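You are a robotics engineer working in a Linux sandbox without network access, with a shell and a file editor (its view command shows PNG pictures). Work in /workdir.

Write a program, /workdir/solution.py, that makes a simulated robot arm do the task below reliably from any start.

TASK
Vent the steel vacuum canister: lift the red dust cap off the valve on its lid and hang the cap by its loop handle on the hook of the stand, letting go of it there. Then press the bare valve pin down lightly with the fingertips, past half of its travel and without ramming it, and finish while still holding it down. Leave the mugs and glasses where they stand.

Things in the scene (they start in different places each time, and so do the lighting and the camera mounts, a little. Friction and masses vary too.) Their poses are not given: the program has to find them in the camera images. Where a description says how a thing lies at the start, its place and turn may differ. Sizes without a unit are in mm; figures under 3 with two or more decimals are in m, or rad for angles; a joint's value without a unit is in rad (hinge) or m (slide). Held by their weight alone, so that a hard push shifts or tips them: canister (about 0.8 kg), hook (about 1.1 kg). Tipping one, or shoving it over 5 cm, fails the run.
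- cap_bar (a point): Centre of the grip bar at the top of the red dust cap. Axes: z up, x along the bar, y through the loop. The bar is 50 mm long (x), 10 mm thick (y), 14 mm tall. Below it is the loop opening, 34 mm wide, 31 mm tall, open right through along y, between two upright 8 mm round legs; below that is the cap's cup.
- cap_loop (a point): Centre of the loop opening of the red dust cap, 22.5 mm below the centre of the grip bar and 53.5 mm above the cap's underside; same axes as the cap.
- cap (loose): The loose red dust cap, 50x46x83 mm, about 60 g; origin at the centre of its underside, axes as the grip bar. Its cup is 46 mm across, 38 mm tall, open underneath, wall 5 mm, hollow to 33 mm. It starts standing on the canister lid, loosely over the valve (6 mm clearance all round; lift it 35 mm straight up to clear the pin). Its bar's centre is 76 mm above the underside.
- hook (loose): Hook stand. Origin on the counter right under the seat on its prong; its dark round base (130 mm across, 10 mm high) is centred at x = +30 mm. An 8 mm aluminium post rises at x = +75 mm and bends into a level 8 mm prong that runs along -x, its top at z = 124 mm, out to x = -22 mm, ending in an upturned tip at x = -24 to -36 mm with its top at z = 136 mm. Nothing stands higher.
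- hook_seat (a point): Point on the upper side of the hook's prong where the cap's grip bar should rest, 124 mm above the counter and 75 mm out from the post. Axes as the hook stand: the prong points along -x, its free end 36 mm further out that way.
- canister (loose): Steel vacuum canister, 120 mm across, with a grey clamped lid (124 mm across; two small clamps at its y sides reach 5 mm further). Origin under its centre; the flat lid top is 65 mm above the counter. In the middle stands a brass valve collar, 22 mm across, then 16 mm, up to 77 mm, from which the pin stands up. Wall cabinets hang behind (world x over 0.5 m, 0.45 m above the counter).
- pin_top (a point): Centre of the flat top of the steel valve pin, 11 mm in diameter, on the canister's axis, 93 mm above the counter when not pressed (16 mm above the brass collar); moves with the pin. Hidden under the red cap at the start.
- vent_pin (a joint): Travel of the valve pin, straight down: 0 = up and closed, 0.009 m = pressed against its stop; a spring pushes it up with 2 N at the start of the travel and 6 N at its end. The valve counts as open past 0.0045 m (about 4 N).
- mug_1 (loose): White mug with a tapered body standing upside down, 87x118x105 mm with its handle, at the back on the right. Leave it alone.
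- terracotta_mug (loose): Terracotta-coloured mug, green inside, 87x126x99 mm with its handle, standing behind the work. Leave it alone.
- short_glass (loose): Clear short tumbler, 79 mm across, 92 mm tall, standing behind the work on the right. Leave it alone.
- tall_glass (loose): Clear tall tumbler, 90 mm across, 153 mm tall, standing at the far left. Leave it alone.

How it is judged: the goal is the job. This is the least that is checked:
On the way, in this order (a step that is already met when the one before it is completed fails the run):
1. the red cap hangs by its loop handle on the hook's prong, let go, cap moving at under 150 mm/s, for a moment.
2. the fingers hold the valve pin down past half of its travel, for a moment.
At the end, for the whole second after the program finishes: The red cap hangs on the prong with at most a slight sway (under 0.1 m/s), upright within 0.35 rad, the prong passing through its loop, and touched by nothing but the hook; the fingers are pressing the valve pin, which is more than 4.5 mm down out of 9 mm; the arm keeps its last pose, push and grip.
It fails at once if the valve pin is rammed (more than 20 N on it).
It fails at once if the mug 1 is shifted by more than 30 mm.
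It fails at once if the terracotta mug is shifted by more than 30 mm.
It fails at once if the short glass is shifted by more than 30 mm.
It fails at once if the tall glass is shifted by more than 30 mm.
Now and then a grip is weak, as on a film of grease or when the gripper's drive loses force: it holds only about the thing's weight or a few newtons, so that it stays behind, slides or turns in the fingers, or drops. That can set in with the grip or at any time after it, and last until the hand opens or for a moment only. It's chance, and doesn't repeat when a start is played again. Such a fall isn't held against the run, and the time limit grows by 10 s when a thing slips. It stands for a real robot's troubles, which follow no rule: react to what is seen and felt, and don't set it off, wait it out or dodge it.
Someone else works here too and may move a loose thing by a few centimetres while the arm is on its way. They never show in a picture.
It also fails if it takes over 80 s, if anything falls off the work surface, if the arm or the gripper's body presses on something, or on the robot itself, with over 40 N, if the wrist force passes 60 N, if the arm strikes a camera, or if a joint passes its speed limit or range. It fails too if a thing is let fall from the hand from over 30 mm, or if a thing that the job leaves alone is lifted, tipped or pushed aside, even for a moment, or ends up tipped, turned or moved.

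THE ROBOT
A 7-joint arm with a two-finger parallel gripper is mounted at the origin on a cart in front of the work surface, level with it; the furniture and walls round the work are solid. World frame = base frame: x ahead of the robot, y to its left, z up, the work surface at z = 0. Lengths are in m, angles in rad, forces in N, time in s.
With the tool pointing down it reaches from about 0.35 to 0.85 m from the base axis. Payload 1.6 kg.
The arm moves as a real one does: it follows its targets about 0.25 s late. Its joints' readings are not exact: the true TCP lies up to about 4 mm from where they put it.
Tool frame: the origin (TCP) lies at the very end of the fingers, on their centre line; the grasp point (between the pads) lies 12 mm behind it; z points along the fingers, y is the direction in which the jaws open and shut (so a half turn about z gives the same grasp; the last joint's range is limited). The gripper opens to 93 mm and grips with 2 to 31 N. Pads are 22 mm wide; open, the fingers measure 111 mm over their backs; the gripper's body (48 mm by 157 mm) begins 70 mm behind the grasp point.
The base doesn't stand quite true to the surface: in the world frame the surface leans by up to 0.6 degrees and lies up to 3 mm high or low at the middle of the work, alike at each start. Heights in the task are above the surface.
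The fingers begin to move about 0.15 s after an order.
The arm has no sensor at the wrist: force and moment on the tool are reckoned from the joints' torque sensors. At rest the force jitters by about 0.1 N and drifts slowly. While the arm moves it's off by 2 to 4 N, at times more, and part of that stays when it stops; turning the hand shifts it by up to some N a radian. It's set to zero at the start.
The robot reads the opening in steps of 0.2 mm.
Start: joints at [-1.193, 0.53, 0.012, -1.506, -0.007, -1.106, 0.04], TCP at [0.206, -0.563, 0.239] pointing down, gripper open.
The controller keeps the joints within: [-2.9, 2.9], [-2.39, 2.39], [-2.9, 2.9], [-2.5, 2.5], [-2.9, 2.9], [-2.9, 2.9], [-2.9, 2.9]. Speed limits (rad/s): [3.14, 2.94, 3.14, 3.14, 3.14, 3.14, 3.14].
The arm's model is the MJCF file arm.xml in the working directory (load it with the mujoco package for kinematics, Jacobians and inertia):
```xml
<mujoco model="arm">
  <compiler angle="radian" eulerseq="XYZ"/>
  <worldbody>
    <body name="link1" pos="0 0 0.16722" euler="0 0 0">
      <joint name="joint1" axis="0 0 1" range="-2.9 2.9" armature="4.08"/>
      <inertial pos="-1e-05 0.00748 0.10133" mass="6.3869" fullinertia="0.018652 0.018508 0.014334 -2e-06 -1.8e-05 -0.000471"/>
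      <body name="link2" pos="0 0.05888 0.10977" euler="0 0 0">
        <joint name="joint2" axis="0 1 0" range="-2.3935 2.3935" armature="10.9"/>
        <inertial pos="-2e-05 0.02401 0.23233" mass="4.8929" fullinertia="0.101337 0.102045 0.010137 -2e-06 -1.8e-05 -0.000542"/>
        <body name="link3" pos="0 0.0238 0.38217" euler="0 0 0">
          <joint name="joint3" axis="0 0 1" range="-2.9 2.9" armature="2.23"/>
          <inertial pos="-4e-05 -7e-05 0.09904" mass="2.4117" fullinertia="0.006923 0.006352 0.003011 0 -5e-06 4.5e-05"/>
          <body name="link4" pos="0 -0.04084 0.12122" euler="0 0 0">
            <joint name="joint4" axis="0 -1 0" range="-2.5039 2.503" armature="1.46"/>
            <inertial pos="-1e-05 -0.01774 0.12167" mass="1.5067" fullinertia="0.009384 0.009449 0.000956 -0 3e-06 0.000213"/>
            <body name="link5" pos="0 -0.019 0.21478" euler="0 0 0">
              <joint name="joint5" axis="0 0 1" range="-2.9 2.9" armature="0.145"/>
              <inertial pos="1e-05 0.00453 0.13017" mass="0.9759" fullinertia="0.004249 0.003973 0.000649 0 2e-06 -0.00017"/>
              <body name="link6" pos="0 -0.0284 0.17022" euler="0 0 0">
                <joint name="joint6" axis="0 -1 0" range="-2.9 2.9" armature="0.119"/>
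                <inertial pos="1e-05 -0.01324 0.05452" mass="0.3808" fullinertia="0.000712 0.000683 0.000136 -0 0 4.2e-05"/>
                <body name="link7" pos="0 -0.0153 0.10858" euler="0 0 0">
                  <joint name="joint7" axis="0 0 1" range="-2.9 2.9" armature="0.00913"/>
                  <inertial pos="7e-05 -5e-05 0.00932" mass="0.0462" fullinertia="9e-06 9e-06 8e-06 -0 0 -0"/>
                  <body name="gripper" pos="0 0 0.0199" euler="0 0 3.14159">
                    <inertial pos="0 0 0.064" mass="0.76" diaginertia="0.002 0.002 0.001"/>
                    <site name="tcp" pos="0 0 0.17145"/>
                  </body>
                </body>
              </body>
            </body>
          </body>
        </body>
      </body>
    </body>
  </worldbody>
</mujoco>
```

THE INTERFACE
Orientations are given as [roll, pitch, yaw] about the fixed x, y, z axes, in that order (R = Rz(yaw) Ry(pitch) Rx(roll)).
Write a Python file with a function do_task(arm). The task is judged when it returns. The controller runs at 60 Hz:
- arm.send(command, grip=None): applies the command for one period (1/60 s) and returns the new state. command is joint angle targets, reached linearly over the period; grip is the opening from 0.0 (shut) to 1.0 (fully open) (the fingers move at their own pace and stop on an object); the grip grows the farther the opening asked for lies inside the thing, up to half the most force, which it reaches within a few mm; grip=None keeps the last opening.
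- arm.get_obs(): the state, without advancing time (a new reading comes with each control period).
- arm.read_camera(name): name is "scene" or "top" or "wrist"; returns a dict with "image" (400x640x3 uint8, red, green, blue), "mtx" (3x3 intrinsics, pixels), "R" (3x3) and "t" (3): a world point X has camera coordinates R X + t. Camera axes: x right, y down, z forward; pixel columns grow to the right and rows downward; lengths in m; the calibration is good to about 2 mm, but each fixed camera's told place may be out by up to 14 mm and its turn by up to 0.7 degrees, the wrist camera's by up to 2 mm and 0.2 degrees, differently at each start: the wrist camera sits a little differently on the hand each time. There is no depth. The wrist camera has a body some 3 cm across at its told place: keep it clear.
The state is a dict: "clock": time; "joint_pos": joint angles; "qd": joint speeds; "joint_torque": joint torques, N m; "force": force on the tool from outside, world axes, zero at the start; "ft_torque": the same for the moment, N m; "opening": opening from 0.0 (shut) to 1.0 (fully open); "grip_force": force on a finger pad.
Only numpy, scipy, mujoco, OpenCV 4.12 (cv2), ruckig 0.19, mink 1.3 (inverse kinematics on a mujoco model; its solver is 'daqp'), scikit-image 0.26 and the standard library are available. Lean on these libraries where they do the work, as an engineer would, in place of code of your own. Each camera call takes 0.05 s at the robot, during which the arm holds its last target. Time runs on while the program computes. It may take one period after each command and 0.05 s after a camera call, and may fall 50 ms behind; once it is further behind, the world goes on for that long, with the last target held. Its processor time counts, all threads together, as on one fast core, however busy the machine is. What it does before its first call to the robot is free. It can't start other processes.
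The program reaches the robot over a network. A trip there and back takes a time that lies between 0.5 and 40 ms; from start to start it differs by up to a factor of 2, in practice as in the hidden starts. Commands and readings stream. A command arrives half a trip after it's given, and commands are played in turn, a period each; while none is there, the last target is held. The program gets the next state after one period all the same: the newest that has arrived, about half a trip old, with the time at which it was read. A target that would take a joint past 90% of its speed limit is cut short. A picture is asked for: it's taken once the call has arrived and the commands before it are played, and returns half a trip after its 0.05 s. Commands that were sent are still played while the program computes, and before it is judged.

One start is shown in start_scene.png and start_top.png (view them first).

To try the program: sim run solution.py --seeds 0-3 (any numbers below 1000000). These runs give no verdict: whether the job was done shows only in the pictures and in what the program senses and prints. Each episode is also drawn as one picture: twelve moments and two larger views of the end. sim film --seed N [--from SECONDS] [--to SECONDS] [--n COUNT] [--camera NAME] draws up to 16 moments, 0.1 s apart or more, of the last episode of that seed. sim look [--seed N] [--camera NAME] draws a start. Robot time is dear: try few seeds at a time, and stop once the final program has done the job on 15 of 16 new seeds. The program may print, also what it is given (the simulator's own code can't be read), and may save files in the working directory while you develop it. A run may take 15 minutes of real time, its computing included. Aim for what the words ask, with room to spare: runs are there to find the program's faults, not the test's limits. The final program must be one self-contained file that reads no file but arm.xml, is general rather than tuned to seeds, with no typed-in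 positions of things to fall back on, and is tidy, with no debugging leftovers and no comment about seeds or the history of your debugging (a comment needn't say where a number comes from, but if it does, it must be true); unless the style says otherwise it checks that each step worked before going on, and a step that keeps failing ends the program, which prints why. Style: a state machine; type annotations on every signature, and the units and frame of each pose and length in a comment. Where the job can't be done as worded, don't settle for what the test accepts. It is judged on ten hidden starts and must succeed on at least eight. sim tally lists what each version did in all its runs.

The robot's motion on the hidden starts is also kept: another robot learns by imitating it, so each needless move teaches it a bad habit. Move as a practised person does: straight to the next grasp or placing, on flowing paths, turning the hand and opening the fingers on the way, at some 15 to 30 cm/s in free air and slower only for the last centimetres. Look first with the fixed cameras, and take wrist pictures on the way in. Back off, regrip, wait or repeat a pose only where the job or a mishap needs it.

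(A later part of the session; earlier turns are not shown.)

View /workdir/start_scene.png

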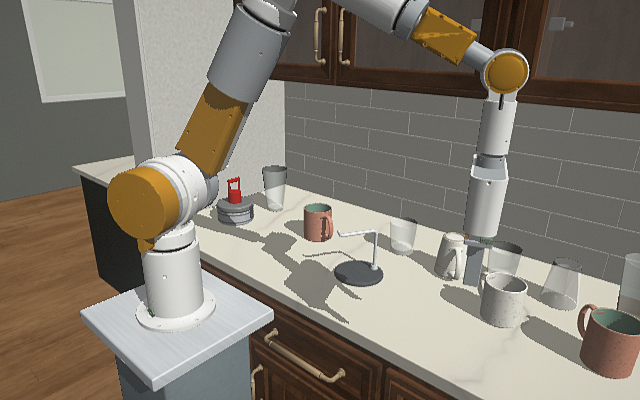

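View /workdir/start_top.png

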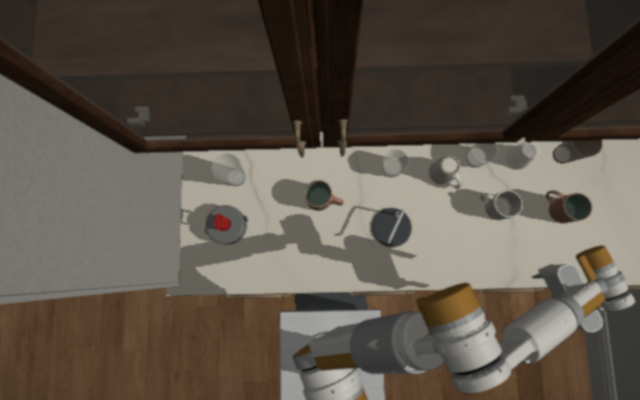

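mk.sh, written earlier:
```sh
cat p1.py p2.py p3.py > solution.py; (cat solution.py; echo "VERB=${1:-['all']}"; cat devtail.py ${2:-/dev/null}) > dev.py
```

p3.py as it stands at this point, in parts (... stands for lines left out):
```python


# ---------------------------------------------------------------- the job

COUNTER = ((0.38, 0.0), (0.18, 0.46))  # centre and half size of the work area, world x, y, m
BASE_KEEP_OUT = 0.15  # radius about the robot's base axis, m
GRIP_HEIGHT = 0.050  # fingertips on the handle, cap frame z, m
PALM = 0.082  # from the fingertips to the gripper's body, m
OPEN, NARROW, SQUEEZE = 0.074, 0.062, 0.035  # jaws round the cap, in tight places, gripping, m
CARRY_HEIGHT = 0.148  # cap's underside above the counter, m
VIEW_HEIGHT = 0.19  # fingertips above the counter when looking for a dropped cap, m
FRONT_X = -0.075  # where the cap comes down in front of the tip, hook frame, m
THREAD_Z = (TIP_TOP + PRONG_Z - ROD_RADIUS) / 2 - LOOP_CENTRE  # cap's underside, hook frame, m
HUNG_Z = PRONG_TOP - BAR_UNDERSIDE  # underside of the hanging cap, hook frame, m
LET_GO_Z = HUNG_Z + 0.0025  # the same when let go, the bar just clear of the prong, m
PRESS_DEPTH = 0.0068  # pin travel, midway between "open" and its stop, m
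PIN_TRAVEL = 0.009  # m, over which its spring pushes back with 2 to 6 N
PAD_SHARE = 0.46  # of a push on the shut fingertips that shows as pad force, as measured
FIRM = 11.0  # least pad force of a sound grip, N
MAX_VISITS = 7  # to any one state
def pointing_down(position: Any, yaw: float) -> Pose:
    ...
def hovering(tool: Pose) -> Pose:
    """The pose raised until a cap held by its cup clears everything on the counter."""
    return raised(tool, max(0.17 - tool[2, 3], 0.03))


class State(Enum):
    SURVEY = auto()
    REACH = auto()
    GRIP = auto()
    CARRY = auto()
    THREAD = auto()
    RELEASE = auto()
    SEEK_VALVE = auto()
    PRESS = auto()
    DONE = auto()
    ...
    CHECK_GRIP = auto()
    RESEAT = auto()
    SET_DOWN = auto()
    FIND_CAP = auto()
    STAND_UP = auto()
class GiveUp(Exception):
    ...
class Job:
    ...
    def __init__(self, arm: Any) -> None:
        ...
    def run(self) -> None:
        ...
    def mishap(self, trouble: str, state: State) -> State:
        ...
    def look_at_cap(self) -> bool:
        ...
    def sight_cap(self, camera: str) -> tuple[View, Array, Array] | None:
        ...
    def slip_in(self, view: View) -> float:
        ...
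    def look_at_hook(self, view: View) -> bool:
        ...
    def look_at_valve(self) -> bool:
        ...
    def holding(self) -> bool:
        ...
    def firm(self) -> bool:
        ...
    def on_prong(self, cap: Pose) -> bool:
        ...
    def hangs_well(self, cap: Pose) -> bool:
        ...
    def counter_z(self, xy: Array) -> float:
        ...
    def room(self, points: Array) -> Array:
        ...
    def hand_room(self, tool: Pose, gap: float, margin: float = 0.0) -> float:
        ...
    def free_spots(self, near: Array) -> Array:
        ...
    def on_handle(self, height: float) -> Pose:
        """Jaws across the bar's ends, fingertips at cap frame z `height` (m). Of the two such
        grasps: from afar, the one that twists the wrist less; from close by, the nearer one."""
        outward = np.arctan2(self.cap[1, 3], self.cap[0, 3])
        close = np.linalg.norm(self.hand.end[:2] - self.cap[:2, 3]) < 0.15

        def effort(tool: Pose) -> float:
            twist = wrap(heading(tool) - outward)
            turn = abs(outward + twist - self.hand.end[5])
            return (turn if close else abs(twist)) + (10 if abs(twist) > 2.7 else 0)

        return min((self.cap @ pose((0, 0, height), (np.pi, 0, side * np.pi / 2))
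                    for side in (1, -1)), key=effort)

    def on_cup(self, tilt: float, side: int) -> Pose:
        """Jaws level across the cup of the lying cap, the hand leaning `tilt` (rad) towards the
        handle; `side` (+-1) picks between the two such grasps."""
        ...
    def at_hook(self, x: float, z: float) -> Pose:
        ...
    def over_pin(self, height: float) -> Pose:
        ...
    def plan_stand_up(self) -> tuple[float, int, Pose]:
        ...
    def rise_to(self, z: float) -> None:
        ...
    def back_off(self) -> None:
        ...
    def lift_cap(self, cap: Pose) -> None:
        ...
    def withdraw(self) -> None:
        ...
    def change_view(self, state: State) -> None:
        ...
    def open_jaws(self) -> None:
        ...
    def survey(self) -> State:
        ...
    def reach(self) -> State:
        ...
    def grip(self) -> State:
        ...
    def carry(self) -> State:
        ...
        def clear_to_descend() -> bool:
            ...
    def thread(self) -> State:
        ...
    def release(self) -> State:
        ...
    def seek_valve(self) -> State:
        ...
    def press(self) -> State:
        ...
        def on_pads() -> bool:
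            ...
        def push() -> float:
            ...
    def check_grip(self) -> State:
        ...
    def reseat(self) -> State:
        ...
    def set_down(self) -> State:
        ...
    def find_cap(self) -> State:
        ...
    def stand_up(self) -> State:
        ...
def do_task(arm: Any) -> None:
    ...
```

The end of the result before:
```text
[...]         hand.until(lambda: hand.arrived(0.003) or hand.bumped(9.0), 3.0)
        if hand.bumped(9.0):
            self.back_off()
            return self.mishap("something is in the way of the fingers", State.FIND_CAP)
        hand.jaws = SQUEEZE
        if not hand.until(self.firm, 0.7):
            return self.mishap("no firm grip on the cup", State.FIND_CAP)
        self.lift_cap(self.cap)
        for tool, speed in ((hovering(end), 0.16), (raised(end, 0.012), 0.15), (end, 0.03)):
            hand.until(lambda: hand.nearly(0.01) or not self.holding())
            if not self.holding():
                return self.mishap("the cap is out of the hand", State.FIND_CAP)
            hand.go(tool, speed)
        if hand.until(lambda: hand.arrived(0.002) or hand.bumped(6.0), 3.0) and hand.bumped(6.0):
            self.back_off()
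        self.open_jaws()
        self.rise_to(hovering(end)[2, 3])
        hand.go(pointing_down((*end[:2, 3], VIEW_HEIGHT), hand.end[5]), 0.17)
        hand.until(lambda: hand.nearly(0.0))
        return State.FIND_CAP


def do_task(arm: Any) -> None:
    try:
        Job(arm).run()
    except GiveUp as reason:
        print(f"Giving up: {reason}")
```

```bash
cd /workdir && sed -n 298,410p p3.py; cat rec.py; ls pics | tail -30
```

```text
            cap = raised(cap, 0.014)
        hand.go(raised(hand.goal, max(CARRY_HEIGHT + self.hook[2, 3] - cap[2, 3], 0.03)), 0.2)

    def withdraw(self) -> None:
        """Take the held cap back along the prong until it is clear of the tip."""
        hand = self.hand
        self.back_off()
        cap = hand.goal @ self.held
        x, _, z = place(np.linalg.inv(self.hook), cap[:3, 3])
        if self.on_prong(cap) and z < THREAD_Z:
            hand.go(raised(hand.goal, THREAD_Z - z), NEAR)
            hand.until(lambda: hand.nearly(0.003))
        hand.go(pose(self.hook[:3, 0] * min(FRONT_X - x, 0.0)) @ hand.goal, NEAR)
        hand.until(lambda: hand.nearly(0.005))

    def change_view(self, state: State) -> None:
        """Turn the wrist camera to another side, further out at each visit to `state`."""
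        hand, tries = self.hand, self.visits[state]
        yaw = np.arctan2(hand.end[1], hand.end[0]) + 0.5 * tries * (-1) ** tries
        hand.go(pointing_down((*hand.end[:2], VIEW_HEIGHT), yaw), FAST)
        hand.until(lambda: hand.arrived(0.01))

    def open_jaws(self) -> None:
        self.hand.jaws = OPEN
        if not self.hand.until(lambda: self.hand.opening > 0.060, 3.0):
            raise GiveUp("the jaws do not open")

    # ---- the states of the job

    def survey(self) -> State:
        """Find the cap, the hook and the mug with the fixed cameras."""
        top, scene = self.hand.look("top"), self.hand.look("scene")
        outline = cap_outline(top)
        if outline is None:
            return self.mishap("no red cap in the top picture", State.SURVEY)
        cap, _ = see_standing_cap(top, outline, LID_HEIGHT)
        self.lid = np.r_[cap[:2, 3], LID_HEIGHT]
        outline = cap_outline(scene)
        if outline is not None:  # the side view shows the bar's direction better
            from_side, misfit = see_standing_cap(scene, outline, LID_HEIGHT)
            if misfit < GOOD_FIT and apart(from_side, cap) < 0.06:
                cap = from_side
        self.cap = pose(self.lid, (0, 0, heading(cap)))
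        region = grid(*COUNTER, 0.006)
        from_lid = np.linalg.norm(region - self.lid[:2], axis=1)
        self.hook = find_hook(top, region[from_lid > LID_RADIUS + 0.05], 0.0,
                              np.arange(-1.5, 1.5, 0.04))
        from_base = np.linalg.norm(region - place(self.hook, (BASE_X, 0, 0))[:2], axis=1)
        self.mug = see_mug(top, region[(np.minimum(from_lid, from_base) > LID_RADIUS + 0.025)
                                       & (region[:, 0] > COUNTER[0][0])])
        return State.REACH

    def reach(self) -> State:
        """Come down round the handle, steering by wrist pictures."""
        hand = self.hand
        # With the cap low down, grip it higher so that the gripper's body stays above the hook.
        grip_height = max(GRIP_HEIGHT, self.hook[2, 3] + TIP_TOP + 0.008 - PALM - self.cap[2, 3])
        hover = CAP_HEIGHT + 0.055 + max(LID_HEIGHT - self.cap[2, 3] - 0.02, 0.0)  # cap frame z, m
        x, y, z = place(np.linalg.inv(self.cap), hand.end[:3])
        if np.hypot(x, y) < 0.06:  # a second try: no need to go back up
            hover = min(hover, z if np.hypot(x, y) < 0.008 else max(z, CAP_HEIGHT + 0.025))
        hand.go(self.on_handle(hover), FAST)
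        hand.until(lambda: hand.nearly(0.04))
        hand.jaws = OPEN if self.hand_room(self.on_handle(grip_height), OPEN) > 0 else NARROW
        if not self.look_at_cap():
            hand.until(lambda: hand.nearly(0.004))
            if not self.look_at_cap():
                hand.until(lambda: hand.arrived(0.01))
                if not self.look_at_cap():
                    return self.mishap("the cap is not where it was", State.FIND_CAP)
        hand.go(self.on_handle(hover), FAST)
        hand.until(lambda: hand.nearly(0.035))
        hand.go(self.on_handle(grip_height), NEAR)
        for fingertips in (CAP_HEIGHT + 0.035, CAP_HEIGHT - 0.005):  # cap frame z, m
            hand.until(lambda: hand.bumped(9.0)
                       or place(np.linalg.inv(self.cap), hand.tool[:3, 3])[2] < fingertips, 2.0)
            before = self.cap
            if hand.bumped(9.0) or not self.look_at_cap() or apart(before, self.cap) > 0.011:
                self.back_off()
                self.rise_to(self.cap[2, 3] + CAP_HEIGHT + 0.025)
                return self.mishap("the cap has moved", State.REACH)
            hand.go(self.on_handle(grip_height), NEAR)
        if self.cap_on_valve:
            self.lid = self.cap[:3, 3].copy()
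        return State.GRIP

    def grip(self) -> State:
        """Close on the handle and see that the cap comes up with the hand."""
        hand = self.hand
        hand.until(lambda: hand.arrived(0.003), 1.0)
        hand.jaws, self.cap_on_valve = SQUEEZE, False
        if not hand.until(self.firm, 0.7):
            self.open_jaws()
            if self.look_at_cap():
                hand.go(self.on_handle(place(np.linalg.inv(self.cap), hand.end[:3])[2]), NEAR)
                return self.mishap("no firm grip on the handle", State.GRIP)
            return self.mishap("the jaws missed the handle", State.FIND_CAP)
        self.held = np.linalg.inv(hand.tool) @ self.cap
        self.held[1, 3] = -self.held[1, 2] * BAR_UNDERSIDE  # the jaws have centred the bar
        if self.on_prong(self.cap):
            return State.RESEAT
        start_z = hand.tool[2, 3]
        self.lift_cap(self.cap)
        hand.until(lambda: hand.tool[2, 3] > start_z + 0.008 or not self.firm())
        if not self.firm() or self.slip_in(hand.look()) > 0.005:
            return self.mishap("the cap does not follow the hand", State.CHECK_GRIP)
        hand.until(lambda: hand.nearly(0.03))
        return State.CARRY

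    def carry(self) -> State:
        """Bring the cap across to the front of the hook's tip, watching both."""
        hand = self.hand

import pickle,time,hashlib,numpy as np
class Rec:
    def __init__(s,arm): s.a=arm;s.log=[];s.pics=[];s.tag='';s.name=None
    def get_obs(s): return s.a.get_obs()
    def send(s,q,grip=None):
        o=s.a.send(q,grip);s.log.append((np.array(q),grip,o,s.tag));return o
    def read_camera(s,n):
        c=s.a.read_camera(n);s.pics.append((n,c,s.a.get_obs(),s.tag,len(s.log)))
        if s.name is None: s.name=hashlib.md5(np.array(c['t']).tobytes()).hexdigest()[:6];print('id',s.name)
        return c
    def save(s): pickle.dump((s.log,s.pics),open(f'/workdir/dat/r_{s.name}.pkl','wb'))
film_44_6.png
film_45_9.png
film_53_100.png
film_53_101.png
film_53_102.png
film_53_103.png
film_53_104.png
film_53_105.png
film_53_106.png
film_53_107.png
film_54_100.png
film_62_200.png
film_62_201.png
film_62_202.png
film_62_203.png
film_62_204.png
film_62_205.png
film_62_206.png
film_62_207.png
film_70_208.png
film_70_209.png
film_70_210.png
film_70_211.png
film_70_212.png
film_70_213.png
film_70_214.png
film_70_215.png
look_1.png
part_0_2.png
part_1_205.png
```

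```bash
cd /workdir && python - <<'E'
s=open('p3.py').read()
s=s.replace("CARRY_HEIGHT = 0.148  # cap's underside above the counter, m","CARRY_HEIGHT = GLASS_HEIGHT + 0.017  # cap's underside above the counter, m")
s=s.replace("return raised(tool, max(0.17 - tool[2, 3], 0.03))","return raised(tool, max(GLASS_HEIGHT + 0.035 - tool[2, 3], 0.03))")
old=s[s.index('        """Jaws across the bar\'s ends'):s.index("        return min((self.cap @ pose((0, 0, height)")]
new='''        """Jaws across the bar's ends, fingertips at cap frame z `height` (m). Of the two such
        grasps: from afar, the one that twists the wrist less; from close by, the nearer one;
        but not one that swings the camera against the wall on the way to the hook."""
        outward = np.arctan2(self.cap[1, 3], self.cap[0, 3])
        close = np.linalg.norm(self.hand.end[:2] - self.cap[:2, 3]) < 0.15

        def effort(tool: Pose) -> float:
            twist = wrap(heading(tool) - outward)
            turn = abs(outward + twist - self.hand.end[5])
            camera_y = max((pose(tool[:3, 3], (np.pi, 0, yaw)) @ self.hand.mount)[1, 3]
                           for yaw in np.linspace(outward + twist, heading(self.hook), 8))
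            barred = abs(twist) > 2.85 or camera_y > WALL_Y - 0.03
            return (turn if close else abs(twist)) + 10 * barred

'''
s=s.replace(old,new)
s=s.replace("BASE_KEEP_OUT = 0.15","WALL_Y = 0.485  # the wall on the left, world y, m\nBASE_KEEP_OUT = 0.15")
open('p3.py','w').write(s)
E
sh mk.sh; cat f.py pl.py; time sim run dev.py --seeds 330
```

```text
from base import *
import pickle,sys
np.set_printoptions(precision=2,suppress=True,linewidth=200)
m=mujoco.MjModel.from_xml_path('arm.xml');da=mujoco.MjData(m)
def fk(q): da.qpos[:]=q;mujoco.mj_kinematics(m,da);return da.site_xpos[0]*1000
log,pics=pickle.load(open(f'dat/r_{sys.argv[1]}.pkl','rb'))
for i,(q,g,o,tag) in enumerate(log):
    if tag in sys.argv[3:] and i%int(sys.argv[2])==0: print(tag,'%.2f'%o['clock'],fk(q),fk(o['joint_pos']),o['force'],'%.1f %.1f'%(o['opening']*93,o['grip_force']))
from solution import *
import pickle,sys
k=Kinematics();rows=[]
for nm in sys.argv[1:]:
    log,pics=pickle.load(open(f'dat/r_{nm}.pkl','rb'))
    t=np.array([l[2]['clock'] for l in log]);P=np.array([k.forward(l[2]['joint_pos'])[:3,3] for l in log])
    tt=np.arange(t[0],t[-1],1/60);Pi=np.c_[[np.interp(tt,t,P[:,i]) for i in range(3)]].T
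    v=np.linalg.norm(Pi[3:]-Pi[:-3],axis=1)*20;im=np.full((330,1800,3),255,np.uint8);sc=1800/max(16,t[-1])
    for y in(0,.1,.2,.3): cv2.line(im,(0,int(320-y*900)),(1800,int(320-y*900)),(210,210,210))
    for p in pics: cv2.line(im,(int(p[2]['clock']*sc),0),(int(p[2]['clock']*sc),330),(150,230,150))
    def pl(x,y,c): cv2.polylines(im,[np.c_[x*sc,320-y*900].astype(np.int32)],False,c,1,16)
    pl(tt[1:-2],v,(255,0,0));pl(t,P[:,2],(0,0,255));pl(t,np.array([l[2]['grip_force'] for l in log])/100,(0,0,0))
    last=''
    for l in log:
        if l[3]!=last: last=l[3];cv2.putText(im,f"{last} {l[2]['clock']:.1f}",(int(l[2]['clock']*sc),12+14*(len(last)%3)),0,.4,(0,0,0))
    rows.append(im)
cv2.imwrite('a.png',np.vstack(rows))
seed 330: ran (18.37 s, 0.22 s of it while the program computed)
  peaks (forces smoothed over 0.04 s; joint_speed as a share of its limit): {'wrist_N': 4.9, 'joint_speed': 0.23}
  printed:
    id 8c68c3
    0.18 survey end tool [ 206.1 -563.2  238.3] cap [519.1 324.5  65. ] 2.945/0.000 held [0. 0. 0.] 0.000/0.000 hook [ 349.6 -378.8    0. ] -0.420/0.000 lid [519.1 324.5  65. ] pad 0.0
    5.03 reach end tool [510.6 331.4 125.8] cap [510.5 329.4  61.8] -0.086/0.000 held [0. 0. 0.] 0.000/0.000 hook [ 349.6 -378.8    0. ] -0.420/0.000 lid [510.5 329.4  61.8] pad 0.0
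    6.22 grip end tool [510.3 329.2 147. ] cap [510.5 329.4  61.8] -0.086/0.000 held [-0.2  0.3 49. ] 1.595/3.135 hook [ 349.6 -378.8    0. ] -0.420/0.000 lid [510.5 329.4  61.8] pad 16.3
    8.99 carry end tool [ 306.8 -270.5  221.1] cap [510.5 329.4  61.8] -0.086/0.000 held [-0.2  0.3 48.7] 1.594/3.133 hook [ 337.8 -383.3   -2.2] -0.425/0.000 lid [510.5 329.4  61.8] pad 16.3
    11.23 thread end tool [ 340.3 -381.1  111.6] cap [510.5 329.4  61.8] -0.086/0.000 held [-0.1  0.3 49. ] 1.594/3.137 hook [ 340.7 -380.8    2.6] -0.425/0.000 lid [510.5 329.4  61.8] pad 16.3
    11.97 release end tool [ 339.6 -380.2  127.6] cap [ 340.3 -381.4   62.6] -1.993/0.001 held [-0.1  0.3 49. ] 1.594/3.137 hook [ 340.7 -380.8    2.6] -0.425/0.000 lid [510.5 329.4  61.8] pad 0.0
    15.65 seek_valve end tool [511.3 328.8 102.3] cap [ 340.3 -381.4   62.6] -1.993/0.001 held [-0.1  0.3 49. ] 1.594/3.137 hook [ 340.7 -380.8    2.6] -0.425/0.000 lid [511.3 327.2  61.8] pad 0.0
    Cap hung; holding the pin 6.5 mm down with 5.0 N
    17.07 press end tool [511.4 327.2  86. ] cap [ 340.3 -381.4   62.6] -1.993/0.001 held [-0.1  0.3 49. ] 1.594/3.137 hook [ 340.7 -380.8    2.6] -0.425/0.000 lid [511.3 327.2  61.8] pad 2.3
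seed 330 drawn, picture: /workdir/pics/film_86_330.png
1 run

real	1m24.468s
user	0m0.064s
sys	0m0.014s
```

View /workdir/pics/film_86_330.png

```bash
cd /workdir && python f.py 8c68c3 8 grip carry; sim film --seed 330 --from 5 --to 8 --n 6 --camera scene
```

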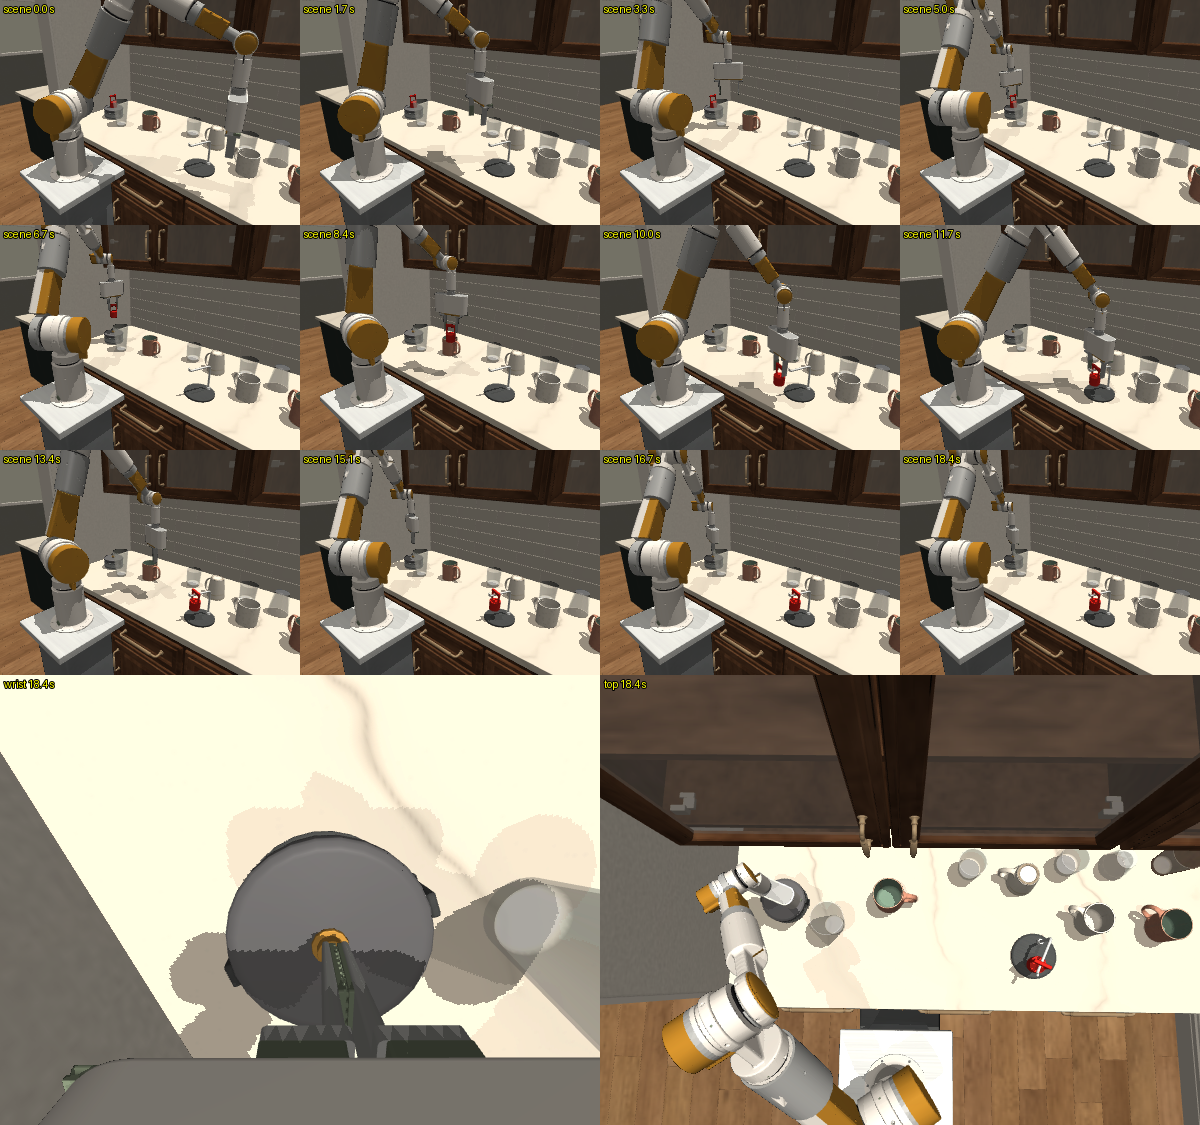

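```text
grip 5.10 [510.37 329.78 111.58] [509.95 330.68 119.6 ] [-4.69  6.78  0.68] 62.0 0.0
grip 5.23 [510.47 329.44 111.75] [510.01 330.06 113.86] [-4.63  5.78  0.69] 62.0 0.0
grip 5.37 [510.49 329.41 111.77] [510.65 329.83 113.05] [-5.35  5.33  1.26] 62.0 0.0
grip 5.50 [510.49 329.41 111.77] [510.75 329.68 112.75] [-4.99  5.26  0.97] 62.0 0.0
grip 5.63 [510.49 329.41 111.77] [510.64 329.61 112.32] [-5.17  5.9   3.17] 49.3 16.3
grip 5.77 [510.49 329.41 114.14] [510.65 329.63 112.3 ] [-5.23  5.85  4.63] 49.3 16.3
grip 5.90 [510.49 329.41 129.06] [510.54 329.52 112.35] [-4.65  6.31  1.57] 49.3 16.3
grip 6.03 [510.49 329.41 154.55] [508.75 328.2  117.16] [-5.    5.76 -2.14] 49.3 16.3
grip 6.22 [510.49 329.41 194.43] [510.3  329.18 146.98] [-3.96  5.24 -2.51] 49.3 16.3
carry 6.36 [509.73 327.16 215.2 ] [510.83 329.53 172.7 ] [-4.48  6.06 -1.75] 49.3 16.3
carry 6.49 [504.91 312.95 221.79] [511.01 329.23 197.46] [-4.95  6.94  1.11] 49.3 16.3
carry 6.62 [495.2  284.25 221.93] [509.14 323.5  213.6 ] [-4.07  8.64 -0.15] 49.3 16.3
carry 6.76 [483.3  249.11 221.88] [502.27 304.5  218.82] [-3.27  8.62  0.55] 49.3 16.3
carry 6.89 [471.33 213.75 221.83] [492.58 275.22 220.71] [-4.02  9.42  0.16] 49.3 16.3
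carry 7.03 [459.35 178.38 221.78] [481.62 241.76 221.94] [-3.35  7.21  1.  ] 49.3 16.3
carry 7.16 [447.38 143.02 221.72] [470.   206.88 222.35] [-3.55  6.65  0.85] 49.3 16.3
carry 7.29 [435.41 107.66 221.67] [458.12 171.63 222.39] [-2.94  7.92 -0.43] 49.3 16.3
carry 7.42 [423.44  72.3  221.62] [446.16 136.28 222.35] [-3.98  7.14 -0.43] 49.3 16.3
carry 7.56 [411.47  36.94 221.57] [434.18 100.91 222.29] [-0.32  6.7   0.32] 49.3 16.3
carry 7.69 [399.49   1.58 221.51] [422.19  65.57 222.23] [-0.8   7.52  0.06] 49.3 16.3
carry 7.83 [387.52 -33.79 221.46] [410.21  30.26 222.15] [-1.41  6.3  -0.07] 49.3 16.3
carry 7.96 [375.55 -69.15 221.41] [398.24  -5.02 222.08] [-0.97  6.99  0.24] 49.3 16.3
carry 8.09 [ 363.58 -104.51  221.35] [386.27 -40.28 222.  ] [-0.45  5.73 -0.39] 49.3 16.3
carry 8.22 [ 351.6  -139.87  221.3 ] [374.32 -75.47 221.93] [-1.94  5.71  0.74] 49.3 16.3
carry 8.36 [ 339.63 -175.23  221.25] [ 362.37 -110.67  221.86] [0.05 6.78 0.22] 49.3 16.3
carry 8.49 [ 327.66 -210.59  221.2 ] [ 349.79 -145.66  221.67] [1.4  6.45 1.19] 49.3 16.3
carry 8.62 [ 315.69 -245.96  221.14] [ 337.7  -180.76  221.68] [ 0.26  5.58 -0.71] 49.3 16.3
carry 8.88 [ 297.52 -299.02  220.94] [ 314.6  -249.68  221.63] [0.86 3.84 0.54] 49.3 16.3
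picture: /workdir/pics/part_2_330.png
```

View /workdir/pics/part_2_330.png

```bash
cd /workdir && cat probe2.py | tail -30; ls -t dat | head -90 | tr '\n' ' '; ls -t *.py *.txt *.log 2>/dev/null | head -20
```

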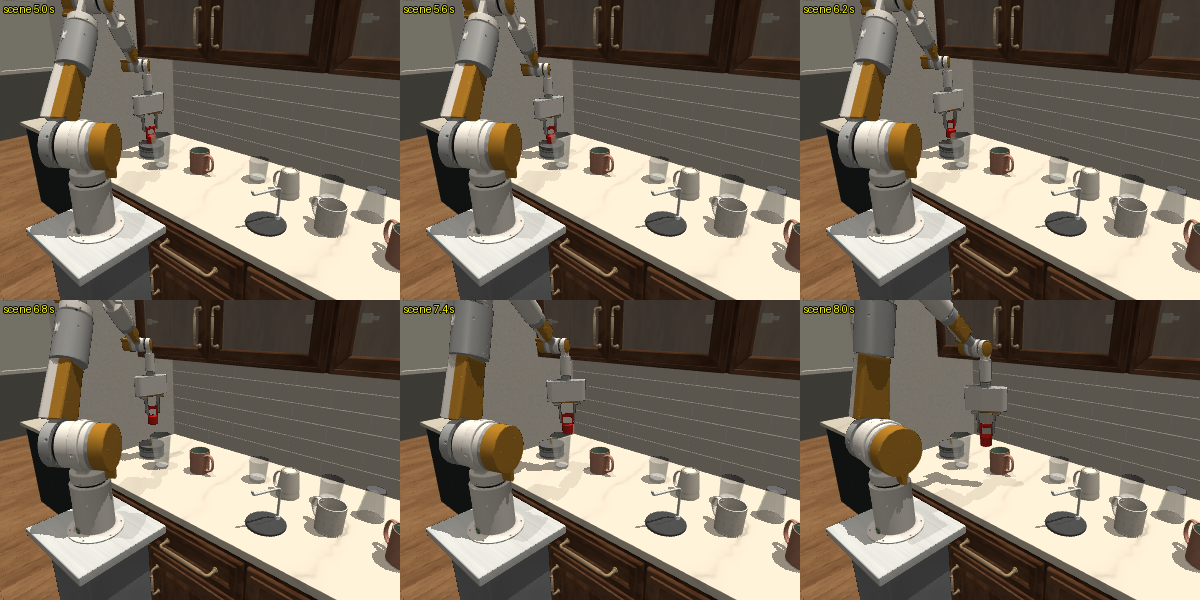

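```text
import sys;sys.path.insert(0,'/workdir')
from solution import Job,heading,np
import pickle
def do_task(arm):
    j=Job(arm);j.survey();print((j.lid[:2]*1000).round(),round(heading(j.cap),2),(j.hook[:2,3]*1000).round(),round(heading(j.hook),2),len(j.mug))
r_8c68c3.pkl r_3e559d.pkl r_d446b5.pkl r_57ad95.pkl r_540cc1.pkl r_a2c3ae.pkl r_13606a.pkl r_398153.pkl r_7a0ea9.pkl r_94dac3.pkl r_63af45.pkl r_f51398.pkl r_3036b0.pkl r_f227d5.pkl s11.pkl s10.pkl s9.pkl s8.pkl s7.pkl s6.pkl s5.pkl s4.pkl s3.pkl s2.pkl s1.pkl s0.pkl dev.py
solution.py
p3.py
probe2.py
p1.py
p2.py
inj.py
plan.py
t12.py
t11.py
t10.py
t9.py
pl.py
t8.py
t7.py
devtail.py
t6.py
t5.py
t4.py
t3.py
```

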